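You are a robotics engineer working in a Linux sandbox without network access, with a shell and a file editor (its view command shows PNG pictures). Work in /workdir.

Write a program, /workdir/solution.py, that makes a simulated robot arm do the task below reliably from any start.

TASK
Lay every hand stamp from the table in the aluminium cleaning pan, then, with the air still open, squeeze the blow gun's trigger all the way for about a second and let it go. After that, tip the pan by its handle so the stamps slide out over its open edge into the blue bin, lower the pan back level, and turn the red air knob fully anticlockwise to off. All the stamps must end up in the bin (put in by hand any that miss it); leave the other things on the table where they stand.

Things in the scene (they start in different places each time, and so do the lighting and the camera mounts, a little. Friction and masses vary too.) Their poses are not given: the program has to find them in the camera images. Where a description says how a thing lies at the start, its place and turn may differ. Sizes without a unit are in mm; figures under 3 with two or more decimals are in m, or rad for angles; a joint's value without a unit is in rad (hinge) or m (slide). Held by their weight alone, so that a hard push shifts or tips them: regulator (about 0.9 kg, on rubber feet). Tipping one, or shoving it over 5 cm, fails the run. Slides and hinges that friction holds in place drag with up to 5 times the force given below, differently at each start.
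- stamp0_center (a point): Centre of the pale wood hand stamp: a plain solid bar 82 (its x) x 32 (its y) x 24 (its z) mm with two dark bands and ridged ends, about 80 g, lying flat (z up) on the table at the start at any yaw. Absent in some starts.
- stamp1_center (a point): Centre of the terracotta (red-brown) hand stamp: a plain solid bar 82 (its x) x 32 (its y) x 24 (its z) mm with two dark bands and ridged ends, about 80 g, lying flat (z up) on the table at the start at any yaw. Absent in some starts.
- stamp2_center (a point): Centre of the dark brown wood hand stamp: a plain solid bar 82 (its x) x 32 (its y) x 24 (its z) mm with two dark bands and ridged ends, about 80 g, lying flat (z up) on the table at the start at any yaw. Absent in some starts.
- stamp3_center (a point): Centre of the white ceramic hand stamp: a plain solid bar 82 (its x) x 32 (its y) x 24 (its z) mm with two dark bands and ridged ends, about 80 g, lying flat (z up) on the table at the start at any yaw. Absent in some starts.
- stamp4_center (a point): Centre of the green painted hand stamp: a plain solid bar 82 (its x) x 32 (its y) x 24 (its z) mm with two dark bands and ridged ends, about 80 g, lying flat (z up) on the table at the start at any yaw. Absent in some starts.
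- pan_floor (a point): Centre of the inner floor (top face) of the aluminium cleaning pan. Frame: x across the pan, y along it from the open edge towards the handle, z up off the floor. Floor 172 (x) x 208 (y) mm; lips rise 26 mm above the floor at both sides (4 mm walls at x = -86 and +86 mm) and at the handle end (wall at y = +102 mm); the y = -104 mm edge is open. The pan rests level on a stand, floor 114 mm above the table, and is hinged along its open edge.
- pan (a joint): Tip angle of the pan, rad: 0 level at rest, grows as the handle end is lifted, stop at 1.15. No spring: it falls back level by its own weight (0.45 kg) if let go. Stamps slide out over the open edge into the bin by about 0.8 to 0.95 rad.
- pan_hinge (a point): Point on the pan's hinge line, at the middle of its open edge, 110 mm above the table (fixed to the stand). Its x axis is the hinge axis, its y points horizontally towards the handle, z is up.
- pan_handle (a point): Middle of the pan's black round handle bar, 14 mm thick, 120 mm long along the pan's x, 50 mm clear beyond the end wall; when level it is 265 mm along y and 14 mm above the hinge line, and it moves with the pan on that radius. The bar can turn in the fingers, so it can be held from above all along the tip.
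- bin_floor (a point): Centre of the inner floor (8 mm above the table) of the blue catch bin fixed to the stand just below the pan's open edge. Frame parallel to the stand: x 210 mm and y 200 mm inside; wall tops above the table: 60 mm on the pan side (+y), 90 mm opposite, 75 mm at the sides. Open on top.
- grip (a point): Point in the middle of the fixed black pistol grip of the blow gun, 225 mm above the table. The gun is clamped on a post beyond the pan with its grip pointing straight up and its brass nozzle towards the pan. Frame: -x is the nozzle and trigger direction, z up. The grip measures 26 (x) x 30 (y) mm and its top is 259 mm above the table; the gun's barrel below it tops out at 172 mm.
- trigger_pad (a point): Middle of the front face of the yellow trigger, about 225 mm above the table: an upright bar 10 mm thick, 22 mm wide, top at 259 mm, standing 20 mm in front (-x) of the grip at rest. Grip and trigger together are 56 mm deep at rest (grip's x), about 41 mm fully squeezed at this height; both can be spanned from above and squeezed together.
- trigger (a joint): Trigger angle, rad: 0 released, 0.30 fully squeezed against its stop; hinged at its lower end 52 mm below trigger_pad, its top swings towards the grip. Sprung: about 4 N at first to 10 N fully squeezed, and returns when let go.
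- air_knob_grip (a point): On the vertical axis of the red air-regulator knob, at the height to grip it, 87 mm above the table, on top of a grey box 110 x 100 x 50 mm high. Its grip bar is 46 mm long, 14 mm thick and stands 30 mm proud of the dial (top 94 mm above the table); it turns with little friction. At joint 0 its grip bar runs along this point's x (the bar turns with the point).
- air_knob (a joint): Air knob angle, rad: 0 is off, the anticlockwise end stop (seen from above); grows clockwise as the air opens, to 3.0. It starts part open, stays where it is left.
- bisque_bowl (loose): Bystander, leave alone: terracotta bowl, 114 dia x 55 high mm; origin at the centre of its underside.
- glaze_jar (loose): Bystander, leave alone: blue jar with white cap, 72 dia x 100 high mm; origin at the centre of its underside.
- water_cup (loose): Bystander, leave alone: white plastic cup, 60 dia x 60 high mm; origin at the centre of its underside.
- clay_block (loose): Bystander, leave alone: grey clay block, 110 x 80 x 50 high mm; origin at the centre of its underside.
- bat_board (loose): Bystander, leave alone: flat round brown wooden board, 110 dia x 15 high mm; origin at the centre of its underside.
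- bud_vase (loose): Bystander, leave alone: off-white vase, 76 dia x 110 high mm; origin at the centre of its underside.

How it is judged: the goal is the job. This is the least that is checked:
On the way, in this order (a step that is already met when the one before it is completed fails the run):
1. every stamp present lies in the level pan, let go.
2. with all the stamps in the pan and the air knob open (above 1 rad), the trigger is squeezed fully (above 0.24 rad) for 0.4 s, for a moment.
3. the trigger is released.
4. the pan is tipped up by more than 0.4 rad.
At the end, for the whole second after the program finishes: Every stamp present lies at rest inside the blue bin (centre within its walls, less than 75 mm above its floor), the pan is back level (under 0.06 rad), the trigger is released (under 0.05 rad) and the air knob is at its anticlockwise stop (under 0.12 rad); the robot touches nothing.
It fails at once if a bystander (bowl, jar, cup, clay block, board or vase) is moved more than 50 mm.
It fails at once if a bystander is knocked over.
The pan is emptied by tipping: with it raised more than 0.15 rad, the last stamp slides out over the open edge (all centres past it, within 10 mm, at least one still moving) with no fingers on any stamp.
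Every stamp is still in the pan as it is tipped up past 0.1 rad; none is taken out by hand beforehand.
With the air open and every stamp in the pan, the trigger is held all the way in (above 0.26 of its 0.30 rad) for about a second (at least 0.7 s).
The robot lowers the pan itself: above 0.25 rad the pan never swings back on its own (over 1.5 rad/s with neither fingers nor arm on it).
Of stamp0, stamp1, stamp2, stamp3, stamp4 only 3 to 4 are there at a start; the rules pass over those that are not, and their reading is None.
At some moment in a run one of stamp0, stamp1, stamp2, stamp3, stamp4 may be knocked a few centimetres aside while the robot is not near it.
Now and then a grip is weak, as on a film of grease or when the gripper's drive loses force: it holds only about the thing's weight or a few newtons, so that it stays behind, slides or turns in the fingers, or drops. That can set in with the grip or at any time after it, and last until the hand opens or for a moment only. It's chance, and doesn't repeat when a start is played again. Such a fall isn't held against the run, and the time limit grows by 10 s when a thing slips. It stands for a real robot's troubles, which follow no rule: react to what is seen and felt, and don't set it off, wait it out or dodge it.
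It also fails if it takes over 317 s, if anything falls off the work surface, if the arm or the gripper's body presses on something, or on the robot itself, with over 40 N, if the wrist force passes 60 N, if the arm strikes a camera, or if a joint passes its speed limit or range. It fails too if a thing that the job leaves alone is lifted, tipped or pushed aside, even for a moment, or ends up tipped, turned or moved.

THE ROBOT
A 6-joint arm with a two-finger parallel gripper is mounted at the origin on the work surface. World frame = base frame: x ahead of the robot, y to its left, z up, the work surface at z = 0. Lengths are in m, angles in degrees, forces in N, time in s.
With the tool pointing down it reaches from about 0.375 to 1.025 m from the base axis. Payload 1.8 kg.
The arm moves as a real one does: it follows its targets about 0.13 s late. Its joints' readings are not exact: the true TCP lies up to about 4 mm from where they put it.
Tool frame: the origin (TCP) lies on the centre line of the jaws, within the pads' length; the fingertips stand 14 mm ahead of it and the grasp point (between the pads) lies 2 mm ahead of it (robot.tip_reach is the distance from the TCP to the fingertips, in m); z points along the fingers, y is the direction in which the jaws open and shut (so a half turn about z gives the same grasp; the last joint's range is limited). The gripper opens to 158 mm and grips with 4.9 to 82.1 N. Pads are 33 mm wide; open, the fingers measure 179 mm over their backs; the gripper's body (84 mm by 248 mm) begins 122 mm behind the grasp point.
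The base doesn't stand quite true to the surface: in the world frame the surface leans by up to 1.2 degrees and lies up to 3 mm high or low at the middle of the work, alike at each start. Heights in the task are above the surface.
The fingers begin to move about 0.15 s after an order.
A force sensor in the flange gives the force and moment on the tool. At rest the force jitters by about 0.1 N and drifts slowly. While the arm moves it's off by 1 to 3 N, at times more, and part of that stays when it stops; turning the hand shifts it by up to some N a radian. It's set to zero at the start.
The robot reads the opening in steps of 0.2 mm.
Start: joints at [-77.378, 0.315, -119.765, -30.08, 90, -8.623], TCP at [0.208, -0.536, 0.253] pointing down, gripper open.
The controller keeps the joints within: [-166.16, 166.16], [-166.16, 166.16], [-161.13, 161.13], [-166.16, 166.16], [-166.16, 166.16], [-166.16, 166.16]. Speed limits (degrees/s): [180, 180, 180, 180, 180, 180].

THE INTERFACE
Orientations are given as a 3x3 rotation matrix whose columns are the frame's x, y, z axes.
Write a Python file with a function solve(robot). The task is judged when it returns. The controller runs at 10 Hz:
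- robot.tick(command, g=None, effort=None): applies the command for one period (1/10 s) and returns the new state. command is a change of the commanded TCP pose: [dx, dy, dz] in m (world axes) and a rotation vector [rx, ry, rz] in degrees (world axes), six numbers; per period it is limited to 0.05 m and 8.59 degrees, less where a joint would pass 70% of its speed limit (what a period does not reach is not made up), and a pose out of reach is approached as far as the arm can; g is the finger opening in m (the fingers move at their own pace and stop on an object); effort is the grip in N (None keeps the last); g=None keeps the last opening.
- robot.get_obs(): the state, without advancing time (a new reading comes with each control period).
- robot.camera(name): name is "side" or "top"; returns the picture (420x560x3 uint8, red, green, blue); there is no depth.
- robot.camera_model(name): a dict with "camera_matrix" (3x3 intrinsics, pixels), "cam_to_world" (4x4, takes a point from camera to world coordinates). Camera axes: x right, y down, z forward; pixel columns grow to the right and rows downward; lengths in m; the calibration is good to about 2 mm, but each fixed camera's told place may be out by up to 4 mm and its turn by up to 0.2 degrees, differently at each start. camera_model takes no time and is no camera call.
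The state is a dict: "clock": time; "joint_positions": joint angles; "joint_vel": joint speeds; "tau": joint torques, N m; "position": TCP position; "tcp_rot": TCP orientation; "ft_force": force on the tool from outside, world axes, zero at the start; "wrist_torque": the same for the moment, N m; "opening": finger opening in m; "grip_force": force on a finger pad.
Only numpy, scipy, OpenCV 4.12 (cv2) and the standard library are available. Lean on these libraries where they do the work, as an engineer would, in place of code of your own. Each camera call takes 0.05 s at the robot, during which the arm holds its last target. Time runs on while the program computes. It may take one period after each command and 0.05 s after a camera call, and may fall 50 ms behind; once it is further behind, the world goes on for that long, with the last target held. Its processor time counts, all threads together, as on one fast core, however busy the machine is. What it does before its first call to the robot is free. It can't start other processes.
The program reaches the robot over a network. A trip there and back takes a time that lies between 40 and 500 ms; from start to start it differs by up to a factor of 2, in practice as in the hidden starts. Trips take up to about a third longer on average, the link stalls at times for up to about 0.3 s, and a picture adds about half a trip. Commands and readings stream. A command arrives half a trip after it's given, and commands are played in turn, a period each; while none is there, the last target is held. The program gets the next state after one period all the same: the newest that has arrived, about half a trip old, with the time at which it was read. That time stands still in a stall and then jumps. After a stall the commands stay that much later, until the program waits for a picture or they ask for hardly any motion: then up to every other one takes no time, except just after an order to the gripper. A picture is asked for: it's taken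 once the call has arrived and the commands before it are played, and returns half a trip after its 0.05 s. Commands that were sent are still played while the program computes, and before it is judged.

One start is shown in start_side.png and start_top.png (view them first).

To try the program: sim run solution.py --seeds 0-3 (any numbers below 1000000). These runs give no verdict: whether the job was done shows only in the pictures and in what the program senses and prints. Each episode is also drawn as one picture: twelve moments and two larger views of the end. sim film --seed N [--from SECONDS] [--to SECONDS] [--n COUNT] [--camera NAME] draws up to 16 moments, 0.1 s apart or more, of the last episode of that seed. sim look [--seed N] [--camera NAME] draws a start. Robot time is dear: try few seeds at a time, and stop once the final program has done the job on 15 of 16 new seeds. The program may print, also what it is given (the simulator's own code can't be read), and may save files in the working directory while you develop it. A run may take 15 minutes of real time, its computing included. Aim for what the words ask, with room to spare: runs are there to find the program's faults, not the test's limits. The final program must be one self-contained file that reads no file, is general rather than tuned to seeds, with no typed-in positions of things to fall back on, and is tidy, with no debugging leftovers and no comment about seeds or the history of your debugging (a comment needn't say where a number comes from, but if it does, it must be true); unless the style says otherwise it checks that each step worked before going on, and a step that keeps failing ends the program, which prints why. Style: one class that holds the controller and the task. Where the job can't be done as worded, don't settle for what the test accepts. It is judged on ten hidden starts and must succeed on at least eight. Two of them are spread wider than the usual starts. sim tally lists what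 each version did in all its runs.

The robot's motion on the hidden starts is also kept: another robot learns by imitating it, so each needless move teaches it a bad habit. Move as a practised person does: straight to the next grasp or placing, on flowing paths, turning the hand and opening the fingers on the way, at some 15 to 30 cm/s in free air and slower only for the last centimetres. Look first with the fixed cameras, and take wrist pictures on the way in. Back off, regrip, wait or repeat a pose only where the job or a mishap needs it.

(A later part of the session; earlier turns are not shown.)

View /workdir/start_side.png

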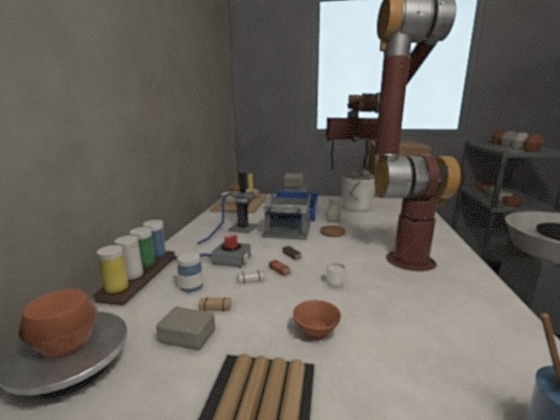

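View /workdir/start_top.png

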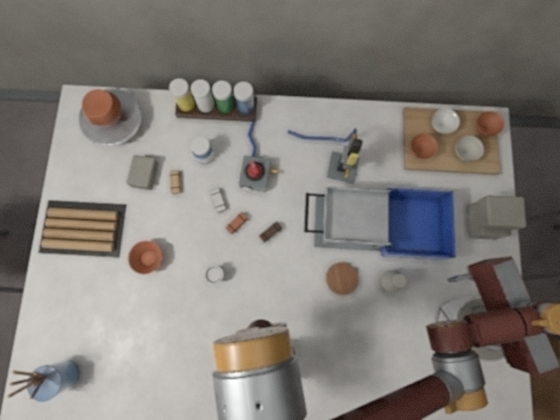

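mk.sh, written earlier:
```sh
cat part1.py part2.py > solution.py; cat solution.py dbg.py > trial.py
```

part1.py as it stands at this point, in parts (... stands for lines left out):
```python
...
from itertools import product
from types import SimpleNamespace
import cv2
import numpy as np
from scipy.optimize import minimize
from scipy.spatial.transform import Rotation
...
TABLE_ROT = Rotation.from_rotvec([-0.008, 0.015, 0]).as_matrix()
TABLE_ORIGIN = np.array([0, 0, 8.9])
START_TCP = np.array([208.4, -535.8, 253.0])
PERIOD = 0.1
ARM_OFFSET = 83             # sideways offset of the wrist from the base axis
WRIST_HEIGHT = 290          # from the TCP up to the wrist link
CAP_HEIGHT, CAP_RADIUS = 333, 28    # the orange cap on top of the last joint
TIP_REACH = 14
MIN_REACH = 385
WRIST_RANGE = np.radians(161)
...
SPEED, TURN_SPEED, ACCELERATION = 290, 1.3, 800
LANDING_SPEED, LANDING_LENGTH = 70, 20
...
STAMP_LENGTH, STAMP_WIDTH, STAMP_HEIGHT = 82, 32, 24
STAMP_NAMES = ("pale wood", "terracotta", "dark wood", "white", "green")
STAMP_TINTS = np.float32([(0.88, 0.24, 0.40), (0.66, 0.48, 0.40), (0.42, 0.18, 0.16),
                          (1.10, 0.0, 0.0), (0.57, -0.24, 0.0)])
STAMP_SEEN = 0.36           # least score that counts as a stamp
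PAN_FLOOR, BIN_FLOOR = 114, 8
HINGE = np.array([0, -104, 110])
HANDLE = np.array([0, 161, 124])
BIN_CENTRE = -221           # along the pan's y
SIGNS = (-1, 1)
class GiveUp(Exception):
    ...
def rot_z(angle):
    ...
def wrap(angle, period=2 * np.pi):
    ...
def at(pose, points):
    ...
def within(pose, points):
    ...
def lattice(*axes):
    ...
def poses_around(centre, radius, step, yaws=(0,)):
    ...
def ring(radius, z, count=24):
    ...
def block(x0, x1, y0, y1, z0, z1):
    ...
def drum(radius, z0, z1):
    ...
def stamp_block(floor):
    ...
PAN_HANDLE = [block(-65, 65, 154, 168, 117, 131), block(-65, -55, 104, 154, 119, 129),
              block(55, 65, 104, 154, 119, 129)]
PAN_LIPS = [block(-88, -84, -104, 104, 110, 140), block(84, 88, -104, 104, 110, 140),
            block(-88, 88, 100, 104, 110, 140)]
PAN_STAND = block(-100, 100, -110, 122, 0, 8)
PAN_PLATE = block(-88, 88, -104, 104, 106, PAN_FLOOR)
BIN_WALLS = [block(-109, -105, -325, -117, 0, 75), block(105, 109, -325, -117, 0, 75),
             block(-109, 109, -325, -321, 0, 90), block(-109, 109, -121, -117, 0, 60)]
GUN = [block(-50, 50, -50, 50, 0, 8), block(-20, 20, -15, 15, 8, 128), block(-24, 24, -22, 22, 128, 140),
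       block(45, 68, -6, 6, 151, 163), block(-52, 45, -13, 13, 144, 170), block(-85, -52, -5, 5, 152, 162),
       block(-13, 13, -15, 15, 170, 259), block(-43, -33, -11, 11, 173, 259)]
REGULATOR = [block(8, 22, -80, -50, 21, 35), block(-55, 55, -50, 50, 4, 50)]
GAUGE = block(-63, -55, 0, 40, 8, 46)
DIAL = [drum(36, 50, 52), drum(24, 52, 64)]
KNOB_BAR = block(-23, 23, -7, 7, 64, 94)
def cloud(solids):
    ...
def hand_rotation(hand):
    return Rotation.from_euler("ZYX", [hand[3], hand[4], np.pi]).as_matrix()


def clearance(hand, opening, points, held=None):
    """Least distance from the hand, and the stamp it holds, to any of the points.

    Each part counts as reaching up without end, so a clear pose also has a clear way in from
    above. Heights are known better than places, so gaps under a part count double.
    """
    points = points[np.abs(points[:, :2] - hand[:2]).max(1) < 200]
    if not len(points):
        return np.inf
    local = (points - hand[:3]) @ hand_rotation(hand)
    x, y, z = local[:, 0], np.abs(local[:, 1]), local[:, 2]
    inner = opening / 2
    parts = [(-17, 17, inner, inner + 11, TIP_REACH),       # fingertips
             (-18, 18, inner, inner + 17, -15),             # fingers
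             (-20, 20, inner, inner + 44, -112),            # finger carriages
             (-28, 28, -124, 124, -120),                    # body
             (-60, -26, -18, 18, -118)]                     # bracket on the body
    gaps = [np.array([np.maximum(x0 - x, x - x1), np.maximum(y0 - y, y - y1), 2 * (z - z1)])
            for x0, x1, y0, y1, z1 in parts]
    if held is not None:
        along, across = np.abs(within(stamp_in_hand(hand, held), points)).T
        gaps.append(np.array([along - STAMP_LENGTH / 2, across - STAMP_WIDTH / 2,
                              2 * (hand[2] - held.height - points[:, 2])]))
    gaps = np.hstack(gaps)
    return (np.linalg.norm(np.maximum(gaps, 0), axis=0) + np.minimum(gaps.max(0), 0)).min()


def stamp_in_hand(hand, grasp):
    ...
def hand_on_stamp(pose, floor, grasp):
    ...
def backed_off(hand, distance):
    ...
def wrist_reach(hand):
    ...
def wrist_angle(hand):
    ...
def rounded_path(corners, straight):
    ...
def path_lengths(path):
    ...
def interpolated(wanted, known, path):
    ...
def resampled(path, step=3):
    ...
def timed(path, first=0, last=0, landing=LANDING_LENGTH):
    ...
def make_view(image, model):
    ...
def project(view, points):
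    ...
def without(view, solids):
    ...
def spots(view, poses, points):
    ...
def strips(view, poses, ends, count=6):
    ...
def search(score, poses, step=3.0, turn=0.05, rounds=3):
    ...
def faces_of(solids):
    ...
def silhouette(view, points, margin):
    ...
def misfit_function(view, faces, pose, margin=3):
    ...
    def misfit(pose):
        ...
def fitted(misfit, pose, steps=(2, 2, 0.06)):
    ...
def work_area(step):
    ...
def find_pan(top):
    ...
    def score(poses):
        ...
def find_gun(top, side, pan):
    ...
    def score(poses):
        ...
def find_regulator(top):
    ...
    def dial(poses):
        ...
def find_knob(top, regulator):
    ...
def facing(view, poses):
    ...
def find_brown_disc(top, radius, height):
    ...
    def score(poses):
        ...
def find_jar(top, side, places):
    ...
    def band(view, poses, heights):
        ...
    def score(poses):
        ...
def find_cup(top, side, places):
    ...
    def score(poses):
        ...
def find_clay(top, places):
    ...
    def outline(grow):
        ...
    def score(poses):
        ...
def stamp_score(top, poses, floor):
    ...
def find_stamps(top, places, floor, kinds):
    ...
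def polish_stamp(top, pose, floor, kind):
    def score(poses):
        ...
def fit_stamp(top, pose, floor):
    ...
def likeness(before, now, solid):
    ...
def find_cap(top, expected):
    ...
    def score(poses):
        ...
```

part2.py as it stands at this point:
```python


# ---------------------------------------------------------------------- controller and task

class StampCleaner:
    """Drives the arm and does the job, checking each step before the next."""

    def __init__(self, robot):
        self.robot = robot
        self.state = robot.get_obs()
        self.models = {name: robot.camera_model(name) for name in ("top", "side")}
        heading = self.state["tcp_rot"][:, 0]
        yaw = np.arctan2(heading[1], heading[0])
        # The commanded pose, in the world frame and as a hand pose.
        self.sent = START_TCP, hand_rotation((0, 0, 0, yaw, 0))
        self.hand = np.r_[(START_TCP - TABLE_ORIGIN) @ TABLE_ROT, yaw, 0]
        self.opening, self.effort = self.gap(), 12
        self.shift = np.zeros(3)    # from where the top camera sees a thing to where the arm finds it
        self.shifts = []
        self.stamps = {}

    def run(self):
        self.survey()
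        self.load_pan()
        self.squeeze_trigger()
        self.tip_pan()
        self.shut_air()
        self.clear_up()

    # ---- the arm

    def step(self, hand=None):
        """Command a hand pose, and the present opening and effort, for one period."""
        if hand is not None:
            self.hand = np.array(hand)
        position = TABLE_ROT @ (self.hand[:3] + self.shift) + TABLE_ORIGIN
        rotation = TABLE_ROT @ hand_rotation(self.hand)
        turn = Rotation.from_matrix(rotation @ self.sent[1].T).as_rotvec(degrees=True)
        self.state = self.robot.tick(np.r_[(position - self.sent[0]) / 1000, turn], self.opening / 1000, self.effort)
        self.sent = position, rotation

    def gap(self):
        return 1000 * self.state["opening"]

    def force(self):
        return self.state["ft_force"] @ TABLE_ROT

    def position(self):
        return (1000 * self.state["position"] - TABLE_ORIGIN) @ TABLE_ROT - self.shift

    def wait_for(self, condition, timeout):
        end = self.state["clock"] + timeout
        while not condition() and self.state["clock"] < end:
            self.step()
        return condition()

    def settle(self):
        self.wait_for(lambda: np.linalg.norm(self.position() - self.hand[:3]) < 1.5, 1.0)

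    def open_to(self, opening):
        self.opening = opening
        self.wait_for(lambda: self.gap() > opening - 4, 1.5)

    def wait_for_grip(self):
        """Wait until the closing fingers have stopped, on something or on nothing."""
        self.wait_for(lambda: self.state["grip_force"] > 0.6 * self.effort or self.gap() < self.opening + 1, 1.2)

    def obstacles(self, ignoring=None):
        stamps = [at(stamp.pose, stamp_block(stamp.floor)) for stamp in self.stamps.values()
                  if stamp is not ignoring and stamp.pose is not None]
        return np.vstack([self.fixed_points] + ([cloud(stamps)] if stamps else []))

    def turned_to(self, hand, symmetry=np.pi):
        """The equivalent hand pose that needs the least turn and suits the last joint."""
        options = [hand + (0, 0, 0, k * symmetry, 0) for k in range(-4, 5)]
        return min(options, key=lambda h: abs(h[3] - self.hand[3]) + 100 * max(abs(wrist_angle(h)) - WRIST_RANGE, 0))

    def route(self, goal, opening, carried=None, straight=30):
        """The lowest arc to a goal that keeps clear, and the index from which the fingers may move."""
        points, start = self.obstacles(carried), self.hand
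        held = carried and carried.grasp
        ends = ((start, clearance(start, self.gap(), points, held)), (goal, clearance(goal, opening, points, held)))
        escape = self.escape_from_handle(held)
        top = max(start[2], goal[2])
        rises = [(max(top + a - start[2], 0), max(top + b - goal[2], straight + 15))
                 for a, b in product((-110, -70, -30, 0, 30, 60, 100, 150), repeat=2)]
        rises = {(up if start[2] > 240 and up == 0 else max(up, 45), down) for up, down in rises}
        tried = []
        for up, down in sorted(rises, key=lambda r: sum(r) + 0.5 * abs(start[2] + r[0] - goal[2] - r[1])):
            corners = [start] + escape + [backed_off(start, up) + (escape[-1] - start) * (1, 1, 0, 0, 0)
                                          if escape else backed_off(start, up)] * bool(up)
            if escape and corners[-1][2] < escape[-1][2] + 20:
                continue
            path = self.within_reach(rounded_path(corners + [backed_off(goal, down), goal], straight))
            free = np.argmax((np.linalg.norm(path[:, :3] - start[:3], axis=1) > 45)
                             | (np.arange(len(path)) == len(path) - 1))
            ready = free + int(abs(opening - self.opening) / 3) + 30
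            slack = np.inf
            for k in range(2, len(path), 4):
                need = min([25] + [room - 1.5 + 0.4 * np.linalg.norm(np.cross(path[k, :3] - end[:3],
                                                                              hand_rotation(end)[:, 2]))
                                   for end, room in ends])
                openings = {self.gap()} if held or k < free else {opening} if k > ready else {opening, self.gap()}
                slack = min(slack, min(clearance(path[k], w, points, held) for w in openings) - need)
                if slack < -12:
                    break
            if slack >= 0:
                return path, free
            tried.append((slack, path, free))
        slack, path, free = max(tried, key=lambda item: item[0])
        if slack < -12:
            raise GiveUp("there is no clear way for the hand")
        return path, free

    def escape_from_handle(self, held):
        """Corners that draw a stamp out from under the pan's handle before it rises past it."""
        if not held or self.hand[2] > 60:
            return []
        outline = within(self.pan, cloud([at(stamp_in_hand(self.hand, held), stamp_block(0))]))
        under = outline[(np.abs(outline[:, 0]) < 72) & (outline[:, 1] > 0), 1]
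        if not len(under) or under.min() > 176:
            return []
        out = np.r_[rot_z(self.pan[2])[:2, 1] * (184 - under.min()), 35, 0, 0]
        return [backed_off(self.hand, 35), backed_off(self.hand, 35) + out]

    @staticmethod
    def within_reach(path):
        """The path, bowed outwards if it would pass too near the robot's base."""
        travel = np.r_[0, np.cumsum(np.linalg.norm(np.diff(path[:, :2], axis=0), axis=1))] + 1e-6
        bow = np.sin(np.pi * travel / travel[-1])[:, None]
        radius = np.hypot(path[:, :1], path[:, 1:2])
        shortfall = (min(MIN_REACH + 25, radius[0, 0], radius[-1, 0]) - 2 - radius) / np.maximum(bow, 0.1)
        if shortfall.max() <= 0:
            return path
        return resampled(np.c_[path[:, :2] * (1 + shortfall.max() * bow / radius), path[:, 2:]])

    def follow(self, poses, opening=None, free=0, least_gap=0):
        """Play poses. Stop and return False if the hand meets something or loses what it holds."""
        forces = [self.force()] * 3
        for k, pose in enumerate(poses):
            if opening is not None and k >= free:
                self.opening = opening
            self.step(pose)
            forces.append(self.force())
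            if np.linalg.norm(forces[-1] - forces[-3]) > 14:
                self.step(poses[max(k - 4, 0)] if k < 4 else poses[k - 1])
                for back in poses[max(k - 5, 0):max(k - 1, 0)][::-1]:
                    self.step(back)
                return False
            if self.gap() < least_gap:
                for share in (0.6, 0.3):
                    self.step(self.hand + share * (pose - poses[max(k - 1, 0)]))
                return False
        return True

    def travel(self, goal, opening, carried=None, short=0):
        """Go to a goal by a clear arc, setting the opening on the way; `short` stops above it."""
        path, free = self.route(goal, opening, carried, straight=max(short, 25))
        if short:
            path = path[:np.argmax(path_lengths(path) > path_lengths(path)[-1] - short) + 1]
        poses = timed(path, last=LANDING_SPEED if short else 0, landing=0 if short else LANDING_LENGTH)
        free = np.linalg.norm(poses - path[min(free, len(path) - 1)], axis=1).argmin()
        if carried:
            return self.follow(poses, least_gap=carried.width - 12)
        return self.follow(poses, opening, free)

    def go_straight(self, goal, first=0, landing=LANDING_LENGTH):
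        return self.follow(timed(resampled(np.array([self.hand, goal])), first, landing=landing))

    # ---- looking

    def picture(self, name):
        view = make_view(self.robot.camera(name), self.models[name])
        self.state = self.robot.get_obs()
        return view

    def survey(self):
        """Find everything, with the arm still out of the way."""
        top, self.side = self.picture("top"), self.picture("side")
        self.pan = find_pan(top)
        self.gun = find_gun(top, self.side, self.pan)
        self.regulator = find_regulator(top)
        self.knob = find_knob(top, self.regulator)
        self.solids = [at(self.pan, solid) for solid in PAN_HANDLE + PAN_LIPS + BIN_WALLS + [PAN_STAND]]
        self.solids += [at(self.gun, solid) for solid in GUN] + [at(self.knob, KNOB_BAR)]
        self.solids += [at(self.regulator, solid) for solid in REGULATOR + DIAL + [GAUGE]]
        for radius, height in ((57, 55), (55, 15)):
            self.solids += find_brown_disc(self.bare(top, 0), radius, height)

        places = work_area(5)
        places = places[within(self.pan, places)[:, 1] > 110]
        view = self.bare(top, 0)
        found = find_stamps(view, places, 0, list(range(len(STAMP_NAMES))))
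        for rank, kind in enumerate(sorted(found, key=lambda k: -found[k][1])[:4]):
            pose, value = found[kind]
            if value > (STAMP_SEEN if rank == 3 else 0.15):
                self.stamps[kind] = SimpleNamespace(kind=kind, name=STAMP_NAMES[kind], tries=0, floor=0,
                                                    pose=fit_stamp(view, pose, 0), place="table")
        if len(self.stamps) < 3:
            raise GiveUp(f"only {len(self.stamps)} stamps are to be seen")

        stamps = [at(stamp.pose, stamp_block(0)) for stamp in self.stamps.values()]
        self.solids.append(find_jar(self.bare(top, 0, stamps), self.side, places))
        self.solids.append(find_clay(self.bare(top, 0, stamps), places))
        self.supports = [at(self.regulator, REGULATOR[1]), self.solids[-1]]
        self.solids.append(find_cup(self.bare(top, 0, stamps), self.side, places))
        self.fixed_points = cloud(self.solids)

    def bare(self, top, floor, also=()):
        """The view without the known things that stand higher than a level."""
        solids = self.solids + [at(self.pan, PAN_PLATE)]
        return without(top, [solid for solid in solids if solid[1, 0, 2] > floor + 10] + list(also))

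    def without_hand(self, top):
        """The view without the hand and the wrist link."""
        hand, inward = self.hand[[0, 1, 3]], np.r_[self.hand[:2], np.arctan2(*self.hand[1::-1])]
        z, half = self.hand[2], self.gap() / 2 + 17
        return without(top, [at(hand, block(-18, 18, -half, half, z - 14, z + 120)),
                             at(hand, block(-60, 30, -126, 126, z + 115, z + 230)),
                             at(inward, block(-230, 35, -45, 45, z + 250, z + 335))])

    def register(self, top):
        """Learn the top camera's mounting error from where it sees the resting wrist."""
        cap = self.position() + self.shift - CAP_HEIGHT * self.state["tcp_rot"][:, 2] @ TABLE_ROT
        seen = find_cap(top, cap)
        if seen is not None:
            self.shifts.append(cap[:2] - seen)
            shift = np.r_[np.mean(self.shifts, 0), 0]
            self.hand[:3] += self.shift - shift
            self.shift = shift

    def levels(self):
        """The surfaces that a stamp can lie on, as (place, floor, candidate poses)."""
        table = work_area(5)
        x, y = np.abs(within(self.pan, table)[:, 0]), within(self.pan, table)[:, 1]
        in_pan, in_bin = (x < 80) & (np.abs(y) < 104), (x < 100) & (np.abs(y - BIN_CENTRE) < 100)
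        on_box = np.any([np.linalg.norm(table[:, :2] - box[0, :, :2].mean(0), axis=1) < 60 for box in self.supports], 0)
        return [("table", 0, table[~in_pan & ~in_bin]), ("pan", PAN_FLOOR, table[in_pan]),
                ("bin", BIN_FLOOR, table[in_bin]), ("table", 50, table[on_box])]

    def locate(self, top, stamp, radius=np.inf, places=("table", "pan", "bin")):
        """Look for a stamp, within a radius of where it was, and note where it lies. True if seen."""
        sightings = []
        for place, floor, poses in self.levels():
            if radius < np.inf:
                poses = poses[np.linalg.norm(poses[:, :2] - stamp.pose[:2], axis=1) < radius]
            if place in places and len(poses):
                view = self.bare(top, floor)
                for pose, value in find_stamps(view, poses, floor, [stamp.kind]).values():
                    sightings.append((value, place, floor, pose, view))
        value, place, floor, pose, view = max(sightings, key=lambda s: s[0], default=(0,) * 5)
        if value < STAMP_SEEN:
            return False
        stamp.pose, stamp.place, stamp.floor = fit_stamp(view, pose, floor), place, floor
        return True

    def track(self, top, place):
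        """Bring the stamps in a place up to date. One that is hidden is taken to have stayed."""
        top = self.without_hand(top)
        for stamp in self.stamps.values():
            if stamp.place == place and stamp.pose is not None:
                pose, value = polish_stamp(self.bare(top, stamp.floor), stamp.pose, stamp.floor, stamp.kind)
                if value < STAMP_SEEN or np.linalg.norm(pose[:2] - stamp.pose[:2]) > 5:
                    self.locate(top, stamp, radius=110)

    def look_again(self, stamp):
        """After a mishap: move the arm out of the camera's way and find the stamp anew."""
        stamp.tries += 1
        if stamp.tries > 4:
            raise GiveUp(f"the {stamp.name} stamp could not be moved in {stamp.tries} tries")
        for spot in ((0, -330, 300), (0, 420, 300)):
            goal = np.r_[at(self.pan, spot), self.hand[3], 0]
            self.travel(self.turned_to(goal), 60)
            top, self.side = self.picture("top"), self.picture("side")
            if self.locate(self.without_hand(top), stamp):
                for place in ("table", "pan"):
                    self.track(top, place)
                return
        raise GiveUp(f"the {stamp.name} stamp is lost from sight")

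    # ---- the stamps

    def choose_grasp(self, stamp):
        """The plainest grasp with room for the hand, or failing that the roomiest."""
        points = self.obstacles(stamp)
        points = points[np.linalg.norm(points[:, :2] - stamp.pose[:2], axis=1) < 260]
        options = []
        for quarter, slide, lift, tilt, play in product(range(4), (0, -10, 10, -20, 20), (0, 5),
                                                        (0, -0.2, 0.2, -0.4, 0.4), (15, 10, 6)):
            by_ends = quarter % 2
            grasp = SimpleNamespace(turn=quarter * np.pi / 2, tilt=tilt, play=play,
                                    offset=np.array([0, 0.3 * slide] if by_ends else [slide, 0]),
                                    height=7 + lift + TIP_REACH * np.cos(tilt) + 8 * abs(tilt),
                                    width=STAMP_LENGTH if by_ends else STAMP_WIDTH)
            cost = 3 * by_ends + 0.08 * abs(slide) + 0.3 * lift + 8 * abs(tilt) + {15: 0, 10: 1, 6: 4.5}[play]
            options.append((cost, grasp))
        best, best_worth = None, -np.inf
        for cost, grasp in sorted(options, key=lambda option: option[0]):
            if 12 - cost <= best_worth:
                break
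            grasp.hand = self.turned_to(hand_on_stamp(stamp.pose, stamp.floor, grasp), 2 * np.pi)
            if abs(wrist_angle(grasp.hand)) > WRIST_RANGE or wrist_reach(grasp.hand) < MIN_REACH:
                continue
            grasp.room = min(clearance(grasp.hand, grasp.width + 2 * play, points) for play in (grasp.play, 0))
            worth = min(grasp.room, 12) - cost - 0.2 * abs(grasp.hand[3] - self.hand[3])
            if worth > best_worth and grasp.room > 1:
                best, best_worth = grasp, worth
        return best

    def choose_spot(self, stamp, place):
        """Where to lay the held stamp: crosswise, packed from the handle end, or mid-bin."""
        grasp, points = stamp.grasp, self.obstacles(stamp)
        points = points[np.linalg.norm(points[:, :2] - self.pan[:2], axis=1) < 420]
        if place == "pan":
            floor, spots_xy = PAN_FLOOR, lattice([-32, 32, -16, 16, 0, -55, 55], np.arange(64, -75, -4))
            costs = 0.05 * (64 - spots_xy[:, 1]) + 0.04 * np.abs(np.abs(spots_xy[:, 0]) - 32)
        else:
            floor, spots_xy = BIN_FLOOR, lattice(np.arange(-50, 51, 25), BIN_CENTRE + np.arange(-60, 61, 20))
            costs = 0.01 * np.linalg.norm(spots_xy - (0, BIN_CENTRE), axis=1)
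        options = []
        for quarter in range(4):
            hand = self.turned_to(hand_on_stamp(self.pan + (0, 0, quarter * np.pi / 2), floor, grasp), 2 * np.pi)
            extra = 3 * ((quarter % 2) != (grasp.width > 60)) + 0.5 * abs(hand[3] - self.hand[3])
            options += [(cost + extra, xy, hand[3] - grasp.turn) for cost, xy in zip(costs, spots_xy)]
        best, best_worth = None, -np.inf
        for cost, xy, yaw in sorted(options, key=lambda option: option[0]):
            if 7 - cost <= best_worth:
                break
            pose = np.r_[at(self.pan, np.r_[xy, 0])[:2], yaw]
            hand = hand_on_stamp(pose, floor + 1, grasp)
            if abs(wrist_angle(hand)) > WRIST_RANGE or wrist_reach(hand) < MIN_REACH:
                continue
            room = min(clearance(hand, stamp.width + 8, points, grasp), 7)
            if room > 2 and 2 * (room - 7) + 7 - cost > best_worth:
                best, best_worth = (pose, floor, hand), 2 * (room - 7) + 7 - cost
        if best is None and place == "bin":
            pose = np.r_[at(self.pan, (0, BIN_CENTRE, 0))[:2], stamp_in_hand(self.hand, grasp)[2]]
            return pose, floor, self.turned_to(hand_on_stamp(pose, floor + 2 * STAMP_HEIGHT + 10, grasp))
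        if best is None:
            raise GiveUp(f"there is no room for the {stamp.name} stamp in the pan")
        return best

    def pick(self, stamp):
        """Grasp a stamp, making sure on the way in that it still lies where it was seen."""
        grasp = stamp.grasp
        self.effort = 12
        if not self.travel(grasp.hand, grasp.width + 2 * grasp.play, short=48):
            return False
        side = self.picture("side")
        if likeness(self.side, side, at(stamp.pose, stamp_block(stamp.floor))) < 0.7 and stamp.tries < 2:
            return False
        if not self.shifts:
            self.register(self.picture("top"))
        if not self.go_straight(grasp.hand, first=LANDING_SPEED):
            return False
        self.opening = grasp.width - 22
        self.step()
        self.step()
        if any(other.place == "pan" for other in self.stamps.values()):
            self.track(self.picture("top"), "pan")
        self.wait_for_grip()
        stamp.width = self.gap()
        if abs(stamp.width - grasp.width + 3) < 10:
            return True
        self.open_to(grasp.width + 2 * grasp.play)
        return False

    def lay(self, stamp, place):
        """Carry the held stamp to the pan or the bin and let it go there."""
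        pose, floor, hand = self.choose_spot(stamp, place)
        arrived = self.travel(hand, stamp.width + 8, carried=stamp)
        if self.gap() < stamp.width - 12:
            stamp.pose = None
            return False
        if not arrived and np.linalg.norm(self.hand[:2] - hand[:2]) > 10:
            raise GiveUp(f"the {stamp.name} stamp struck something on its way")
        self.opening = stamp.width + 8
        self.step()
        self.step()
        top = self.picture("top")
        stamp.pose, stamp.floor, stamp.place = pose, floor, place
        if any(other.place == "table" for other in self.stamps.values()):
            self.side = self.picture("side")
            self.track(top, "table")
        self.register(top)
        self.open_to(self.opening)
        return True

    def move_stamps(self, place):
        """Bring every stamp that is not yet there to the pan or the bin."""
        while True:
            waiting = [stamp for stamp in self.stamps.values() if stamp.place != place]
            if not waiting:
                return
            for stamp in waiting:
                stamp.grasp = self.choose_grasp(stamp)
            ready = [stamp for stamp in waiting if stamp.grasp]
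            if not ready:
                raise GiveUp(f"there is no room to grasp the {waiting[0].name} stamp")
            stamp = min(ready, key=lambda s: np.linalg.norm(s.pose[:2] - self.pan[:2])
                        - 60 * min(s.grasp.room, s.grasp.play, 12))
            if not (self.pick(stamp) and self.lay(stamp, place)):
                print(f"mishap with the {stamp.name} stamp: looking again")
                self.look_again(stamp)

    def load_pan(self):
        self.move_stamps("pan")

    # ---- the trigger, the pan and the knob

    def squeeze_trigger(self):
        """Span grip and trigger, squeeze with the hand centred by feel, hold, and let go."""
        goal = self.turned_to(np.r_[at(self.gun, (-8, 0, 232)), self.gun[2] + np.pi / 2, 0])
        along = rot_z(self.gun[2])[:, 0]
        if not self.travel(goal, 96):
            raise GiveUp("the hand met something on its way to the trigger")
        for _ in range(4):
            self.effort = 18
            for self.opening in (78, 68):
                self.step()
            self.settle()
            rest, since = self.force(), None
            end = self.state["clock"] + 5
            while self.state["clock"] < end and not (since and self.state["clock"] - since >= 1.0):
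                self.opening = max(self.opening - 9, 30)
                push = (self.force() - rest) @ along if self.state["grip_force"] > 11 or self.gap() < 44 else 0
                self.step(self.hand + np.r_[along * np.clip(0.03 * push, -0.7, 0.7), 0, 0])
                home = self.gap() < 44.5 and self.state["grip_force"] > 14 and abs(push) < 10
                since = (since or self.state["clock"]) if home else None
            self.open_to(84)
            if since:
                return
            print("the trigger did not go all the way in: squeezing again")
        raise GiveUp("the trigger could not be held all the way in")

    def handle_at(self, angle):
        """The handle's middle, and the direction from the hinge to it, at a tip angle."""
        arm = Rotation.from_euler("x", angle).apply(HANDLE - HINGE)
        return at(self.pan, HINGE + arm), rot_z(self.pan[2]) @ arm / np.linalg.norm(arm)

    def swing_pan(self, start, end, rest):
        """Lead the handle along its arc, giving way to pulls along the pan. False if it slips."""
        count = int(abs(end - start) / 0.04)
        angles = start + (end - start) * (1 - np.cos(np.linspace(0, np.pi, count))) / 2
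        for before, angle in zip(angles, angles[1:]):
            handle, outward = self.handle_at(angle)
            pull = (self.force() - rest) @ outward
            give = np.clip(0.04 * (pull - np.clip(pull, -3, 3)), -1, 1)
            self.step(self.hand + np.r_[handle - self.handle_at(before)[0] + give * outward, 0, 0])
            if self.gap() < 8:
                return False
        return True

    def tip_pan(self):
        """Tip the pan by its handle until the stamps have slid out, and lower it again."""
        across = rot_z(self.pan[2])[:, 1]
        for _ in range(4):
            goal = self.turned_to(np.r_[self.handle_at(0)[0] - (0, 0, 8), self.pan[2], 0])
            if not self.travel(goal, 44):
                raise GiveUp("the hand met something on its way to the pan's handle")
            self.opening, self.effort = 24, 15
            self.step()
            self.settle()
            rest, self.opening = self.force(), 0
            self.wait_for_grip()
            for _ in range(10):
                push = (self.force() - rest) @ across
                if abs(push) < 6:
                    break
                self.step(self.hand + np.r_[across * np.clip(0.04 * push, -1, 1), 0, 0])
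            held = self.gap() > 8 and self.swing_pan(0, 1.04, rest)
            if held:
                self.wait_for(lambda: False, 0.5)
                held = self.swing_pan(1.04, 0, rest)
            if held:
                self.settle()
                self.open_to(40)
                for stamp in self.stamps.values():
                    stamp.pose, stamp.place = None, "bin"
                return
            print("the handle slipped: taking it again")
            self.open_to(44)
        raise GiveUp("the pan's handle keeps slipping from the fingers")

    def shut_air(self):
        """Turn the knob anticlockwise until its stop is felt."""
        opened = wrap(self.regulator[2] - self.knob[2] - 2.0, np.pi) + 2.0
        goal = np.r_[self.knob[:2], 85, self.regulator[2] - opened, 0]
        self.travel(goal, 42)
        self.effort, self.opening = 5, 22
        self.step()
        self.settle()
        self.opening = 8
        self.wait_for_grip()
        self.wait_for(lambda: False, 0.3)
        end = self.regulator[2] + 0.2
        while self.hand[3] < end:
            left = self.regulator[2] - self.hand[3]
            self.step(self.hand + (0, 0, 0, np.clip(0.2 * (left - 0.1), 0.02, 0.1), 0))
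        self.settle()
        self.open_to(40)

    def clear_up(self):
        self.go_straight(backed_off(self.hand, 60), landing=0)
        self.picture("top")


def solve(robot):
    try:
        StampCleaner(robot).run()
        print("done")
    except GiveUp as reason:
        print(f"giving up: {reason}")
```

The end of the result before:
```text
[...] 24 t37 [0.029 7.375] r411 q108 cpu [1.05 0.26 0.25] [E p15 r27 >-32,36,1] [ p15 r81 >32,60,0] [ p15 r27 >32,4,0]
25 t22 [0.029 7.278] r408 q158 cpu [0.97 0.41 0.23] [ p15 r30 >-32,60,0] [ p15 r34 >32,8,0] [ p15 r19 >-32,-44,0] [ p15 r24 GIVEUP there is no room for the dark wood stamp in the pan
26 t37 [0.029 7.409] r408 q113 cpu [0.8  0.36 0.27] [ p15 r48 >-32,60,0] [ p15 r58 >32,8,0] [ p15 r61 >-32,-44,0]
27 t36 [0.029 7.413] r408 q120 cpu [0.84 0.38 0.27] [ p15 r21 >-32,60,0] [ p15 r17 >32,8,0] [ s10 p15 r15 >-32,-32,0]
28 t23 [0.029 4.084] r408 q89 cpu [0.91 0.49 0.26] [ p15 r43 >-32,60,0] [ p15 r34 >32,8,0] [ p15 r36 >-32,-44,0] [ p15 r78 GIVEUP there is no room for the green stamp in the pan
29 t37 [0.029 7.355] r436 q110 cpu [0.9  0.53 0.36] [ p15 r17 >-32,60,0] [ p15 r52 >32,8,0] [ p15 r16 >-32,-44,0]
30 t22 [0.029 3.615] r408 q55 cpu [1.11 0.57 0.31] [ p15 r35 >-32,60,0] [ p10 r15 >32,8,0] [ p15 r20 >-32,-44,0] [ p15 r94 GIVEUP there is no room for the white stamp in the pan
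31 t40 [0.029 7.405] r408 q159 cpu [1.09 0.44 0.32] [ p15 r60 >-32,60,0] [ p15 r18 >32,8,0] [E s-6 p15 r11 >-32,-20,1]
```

```bash
cd /workdir; python3 - <<'E'
t=open('part1.py').read()
t=t.replace('''    return Rotation.from_euler("ZYX", [hand[3], hand[4], np.pi]).as_matrix()''','''    c, s = np.cos(hand[4]), np.sin(hand[4])
    return rot_z(hand[3]) @ np.array([[c, 0, -s], [0, -1, 0], [-s, 0, -c]])''')
t=t.replace("""    points = points[np.abs(points[:, :2] - hand[:2]).max(1) < 200]
""","""    distance = np.hypot(points[:, 0] - hand[0], points[:, 1] - hand[1]) - 200 * abs(hand[4])
    height = points[:, 2] - hand[2]
    points = points[(height > -50) & (distance < opening / 2 + 70) | (height > 60) & (distance < 165)]
""")
open('part1.py','w').write(t)
t=open('part2.py').read()
a=t.index('    def route');b=t.index('    def escape_from')
t=t[:a]+'''    def route(self, goal, opening, carried, straight):
        """The lowest arc to a goal that keeps clear, and the index from which the fingers may move."""
        points, start, gap = self.obstacles(carried), self.hand, self.gap()
        held = carried and carried.grasp
        if held:
            opening = gap
        ends = [(end[:3], hand_rotation(end)[:, 2], clearance(end, width, points, held))
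                for end, width in ((start, gap), (goal, opening))]

        def is_clear(path, free, tolerance):
            # Near either end the hand may be as hemmed in as it is at that end.
            needs = np.min([room - 1.5 + 0.4 * np.linalg.norm(np.cross(path[:, :3] - origin, axis), axis=1)
                            for origin, axis, room in ends], 0).clip(None, 22) - tolerance
            ready = free + abs(opening - gap) / 3 + 30
            for k in sorted(range(2, len(path), 3), key=lambda k: k % 12):
                for width in {gap} if k < free else {opening} if k > ready else {gap, opening}:
                    if clearance(path[k], width, points, held) < needs[k]:
                        return False
            return True

        escape = self.escape_from_handle(held)
        base = escape[-1] if escape else start
        top = max(base[2], goal[2])
        heights = {(max(top + a, base[2] + 45 * (base[2] < 245)), max(top + b, goal[2] + straight + 15))
                   for a, b in product((-110, -60, -20, 20, 50, 80, 120, 170), repeat=2)}
        for tolerance in (0, 5, 10):
            for first, second in sorted(heights, key=lambda h: sum(h) + 0.5 * abs(h[0] - h[1])):
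                rise = [backed_off(base, first - base[2])] if first > base[2] else []
                corners = [start] + escape + rise + [backed_off(goal, second - goal[2]), goal]
                path = self.within_reach(rounded_path(corners, straight))
                free = np.searchsorted(path_lengths(path), 45)
                if is_clear(path, free, tolerance):
                    return path, free
        raise GiveUp("there is no clear way for the hand")

'''+t[b:]
t=t.replace("lattice([-32, 32, -16, 16, 0, -55, 55], np.arange(64, -75, -4))","""lattice([-36, 36, -24, 24, 0, -56, 56], np.arange(62, -75, -4))""").replace("0.05 * (64 - spots_xy[:, 1]) + 0.04 * np.abs(np.abs(spots_xy[:, 0]) - 32)","0.08 * (62 - spots_xy[:, 1]) + 0.04 * np.abs(np.abs(spots_xy[:, 0]) - 36)")
a=t.index("            extra = 3 *");b=t.index("        if best is None and place")
t=t[:a]+'''            extra = 4 * ((quarter % 2) != (grasp.width > 60)) + 0.5 * abs(hand[3] - self.hand[3])
            overhang = spots_xy[:, 1] - (STAMP_WIDTH, STAMP_LENGTH)[quarter % 2] / 2 < HINGE[1] + 10
            options += [(cost + extra, xy, hand[3] - grasp.turn)
                        for cost, xy, over in zip(costs, spots_xy, overhang) if place == "bin" or not over]
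        best, best_cost = None, np.inf
        for cost, xy, yaw in sorted(options, key=lambda option: option[0]):
            if cost >= best_cost:
                break
            pose = np.r_[at(self.pan, np.r_[xy, 0])[:2], yaw]
            hand = hand_on_stamp(pose, floor + 1, grasp)
            if abs(wrist_angle(hand)) > WRIST_RANGE or wrist_reach(hand) < MIN_REACH:
                continue
            room = clearance(hand, stamp.width + 8, points, grasp)
            cost += 3 * max(6.5 - room, 0)
            if room > 2 and cost < best_cost:
                best, best_cost = (pose, floor, hand), cost
'''+t[b:]
open('part2.py','w').write(t)
E
sh mk.sh; OPENBLAS_NUM_THREADS=1 python3 fake.py 'range(32)'
```

```text
0 t37 [0.029 7.438] r408 q113 cpu [0.94 0.14 0.06] [ p15 r13 >-36,62,0] [ p15 r40 >36,22,0] [ p15 r50 >-36,-18,0]
1 t39 [0.029 7.401] r430 q138 cpu [0.94 0.15 0.08] [ p15 r13 >-36,62,0] [ p15 r99 >36,22,0] [ p15 r39 >-36,-18,0]
2 t43 [0.029 7.431] r435 q127 cpu [0.89 0.26 0.13] [ p15 r25 >-36,62,0] [ p15 r18 >36,22,0] [ p15 r34 >-36,-18,0] [ p15 r99 >36,-58,0]
3 t38 [0.028 7.378] r408 q134 cpu [0.92 0.16 0.07] [ p15 r50 >-36,62,0] [ p15 r99 >36,22,0] [E p15 r25 >-36,-18,1]
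4 t38 [0.029 7.426] r387 q154 cpu [0.9  0.12 0.07] [ p10 r12 >-36,62,0] [ p15 r33 >36,22,0] [ p15 r27 >-36,-18,0]
5 t38 [0.029 7.419] r479 q151 cpu [1.01 0.08 0.06] [E p15 r30 >-36,34,1] [ p15 r64 >36,62,0] [ p15 r62 >36,6,0]
6 t46 [0.029 7.435] r381 q110 cpu [0.99 0.29 0.15] [ t-0.2 p15 r24 >-36,62,0] [ p15 r54 >36,22,0] [ p15 r21 >-36,-18,0] [ p10 r12 >36,-58,0]
7 t43 [0.029 7.433] r389 q128 cpu [0.99 0.24 0.1 ] [ p15 r16 >-36,62,0] [ hi p15 r12 >36,22,0] [ p15 r46 >-36,-18,0] [ s-20 p10 r11 >36,-74,0]
8 t38 [0.029 7.405] r408 q147 cpu [0.89 0.2  0.08] [ p15 r34 >-36,62,0] [ p15 r99 >36,22,0] [ p15 r15 >-36,-18,0]
9 t37 [0.029 7.353] r367 q137 cpu [0.92 0.2  0.18] [ t-0.2 p15 r12 >-36,62,0] [ p15 r33 >36,22,0] [ s10 p15 r12 >-36,-18,0]
10 t39 [0.029 7.345] r416 q157 cpu [0.94 0.13 0.08] [ hi p15 r12 >-36,62,0] [ p15 r17 >36,22,0] [E p15 r15 >-36,-18,1]
11 t38 [0.029 7.435] r408 q117 cpu [0.92 0.15 0.08] [ p15 r37 >-36,62,0] [ p15 r14 >36,22,0] [ p15 r99 >-36,-18,0]
12 t38 [0.029 7.434] r408 q125 cpu [0.96 0.2  0.08] [ p15 r62 >-36,62,0] [ p15 r99 >36,22,0] [ s10 p15 r14 >-36,-30,0]
13 t46 [0.029 7.355] r422 q153 cpu [0.83 0.22 0.11] [ p15 r14 >-36,62,0] [ p15 r34 >36,22,0] [ p15 r15 >-36,-18,0] [ p15 r54 >36,-58,0]
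14 t48 [0.029 7.429] r408 q129 cpu [0.9  0.29 0.17] [ p15 r19 >-36,62,0] [ p15 r48 >36,22,0] [ p15 r56 >-36,-18,0] [ p15 r22 >36,-58,0]
15 t37 [0.029 7.44 ] r400 q114 cpu [0.96 0.08 0.06] [E t-0.2 p15 r17 >-36,34,1] [ p15 r27 >36,62,0] [ p15 r99 >36,6,0]
16 t37 [0.029 7.368] r434 q150 cpu [0.96 0.11 0.11] [E p15 r21 >-36,34,1] [ p15 r41 >36,62,0] [ p15 r86 >36,6,0]
17 t44 [0.029 7.295] r408 q137 cpu [0.84 0.23 0.13] [ hi p15 r15 >-36,62,0] [ p15 r61 >36,22,0] [ p15 r25 >-36,-18,0] [ p10 r14 >36,-58,0]
18 t36 [0.029 7.381] r446 q89 cpu [0.95 0.14 0.07] [ s10 p10 r9 >-36,62,0] [ p15 r32 >36,22,0] [ p15 r99 >-36,-18,0]
19 t38 [0.029 7.389] r420 q158 cpu [0.91 0.16 0.09] [ p15 r16 >-36,62,0] [ p15 r32 >36,22,0] [ p15 r99 >-36,-18,0]
20 t43 [0.029 7.434] r408 q127 cpu [1.15 0.29 0.18] [ hi p15 r12 >-36,62,0] [ p15 r27 >36,22,0] [ p15 r39 >-36,-18,0] [ p15 r54 >36,-58,0]
21 t46 [0.029 7.444] r422 q131 cpu [0.98 0.29 0.18] [ p15 r20 >-36,62,0] [ p15 r99 >36,22,0] [ p15 r63 >-36,-18,0] [ p15 r54 >36,-58,0]
22 t39 [0.029 7.34 ] r408 q122 cpu [1.04 0.19 0.11] [ p15 r99 >-36,62,0] [ p15 r43 >36,22,0] [ p15 r41 >-36,-18,0]
23 t39 [0.029 7.184] r438 q139 cpu [0.97 0.21 0.09] [ p15 r22 >-36,62,0] [ p15 r99 >36,22,0] [ s-20 p10 r13 >-36,-18,0]
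24 t37 [0.029 7.424] r411 q108 cpu [1.01 0.11 0.07] [E p15 r27 >-36,34,1] [ p15 r99 >36,62,0] [ p15 r27 >36,6,0]
25 t43 [0.029 7.434] r408 q158 cpu [1.05 0.27 0.15] [ p15 r30 >-36,62,0] [ p15 r34 >36,22,0] [ p15 r19 >-36,-18,0] [ p15 r24 >36,-58,0]
26 t37 [0.029 7.248] r408 q113 cpu [0.85 0.16 0.09] [ p15 r48 >-36,62,0] [ p15 r58 >36,22,0] [ p15 r99 >-36,-18,0]
27 t37 [0.029 7.437] r408 q120 cpu [0.86 0.17 0.09] [ p15 r21 >-36,62,0] [ p15 r17 >36,22,0] [ s10 p15 r15 >-36,-18,0]
28 t46 [0.029 7.353] r408 q130 cpu [0.98 0.29 0.16] [ p15 r43 >-36,62,0] [ p15 r34 >36,22,0] [ p15 r36 >-36,-18,0] [ p15 r81 >36,-58,0]
29 t37 [0.029 7.389] r436 q110 cpu [0.88 0.16 0.07] [ p15 r17 >-36,62,0] [ p15 r99 >36,22,0] [ p15 r16 >-36,-18,0]
30 t44 [0.029 7.355] r408 q127 cpu [1.01 0.28 0.17] [ p15 r35 >-36,62,0] [ p10 r15 >36,22,0] [ p15 r20 >-36,-18,0] [ p15 r99 >36,-58,0]
31 t40 [0.029 7.328] r408 q146 cpu [1.1  0.21 0.19] [ p15 r99 >-36,62,0] [ p15 r18 >36,22,0] [E s-6 p15 r11 >-36,-18,1]
```

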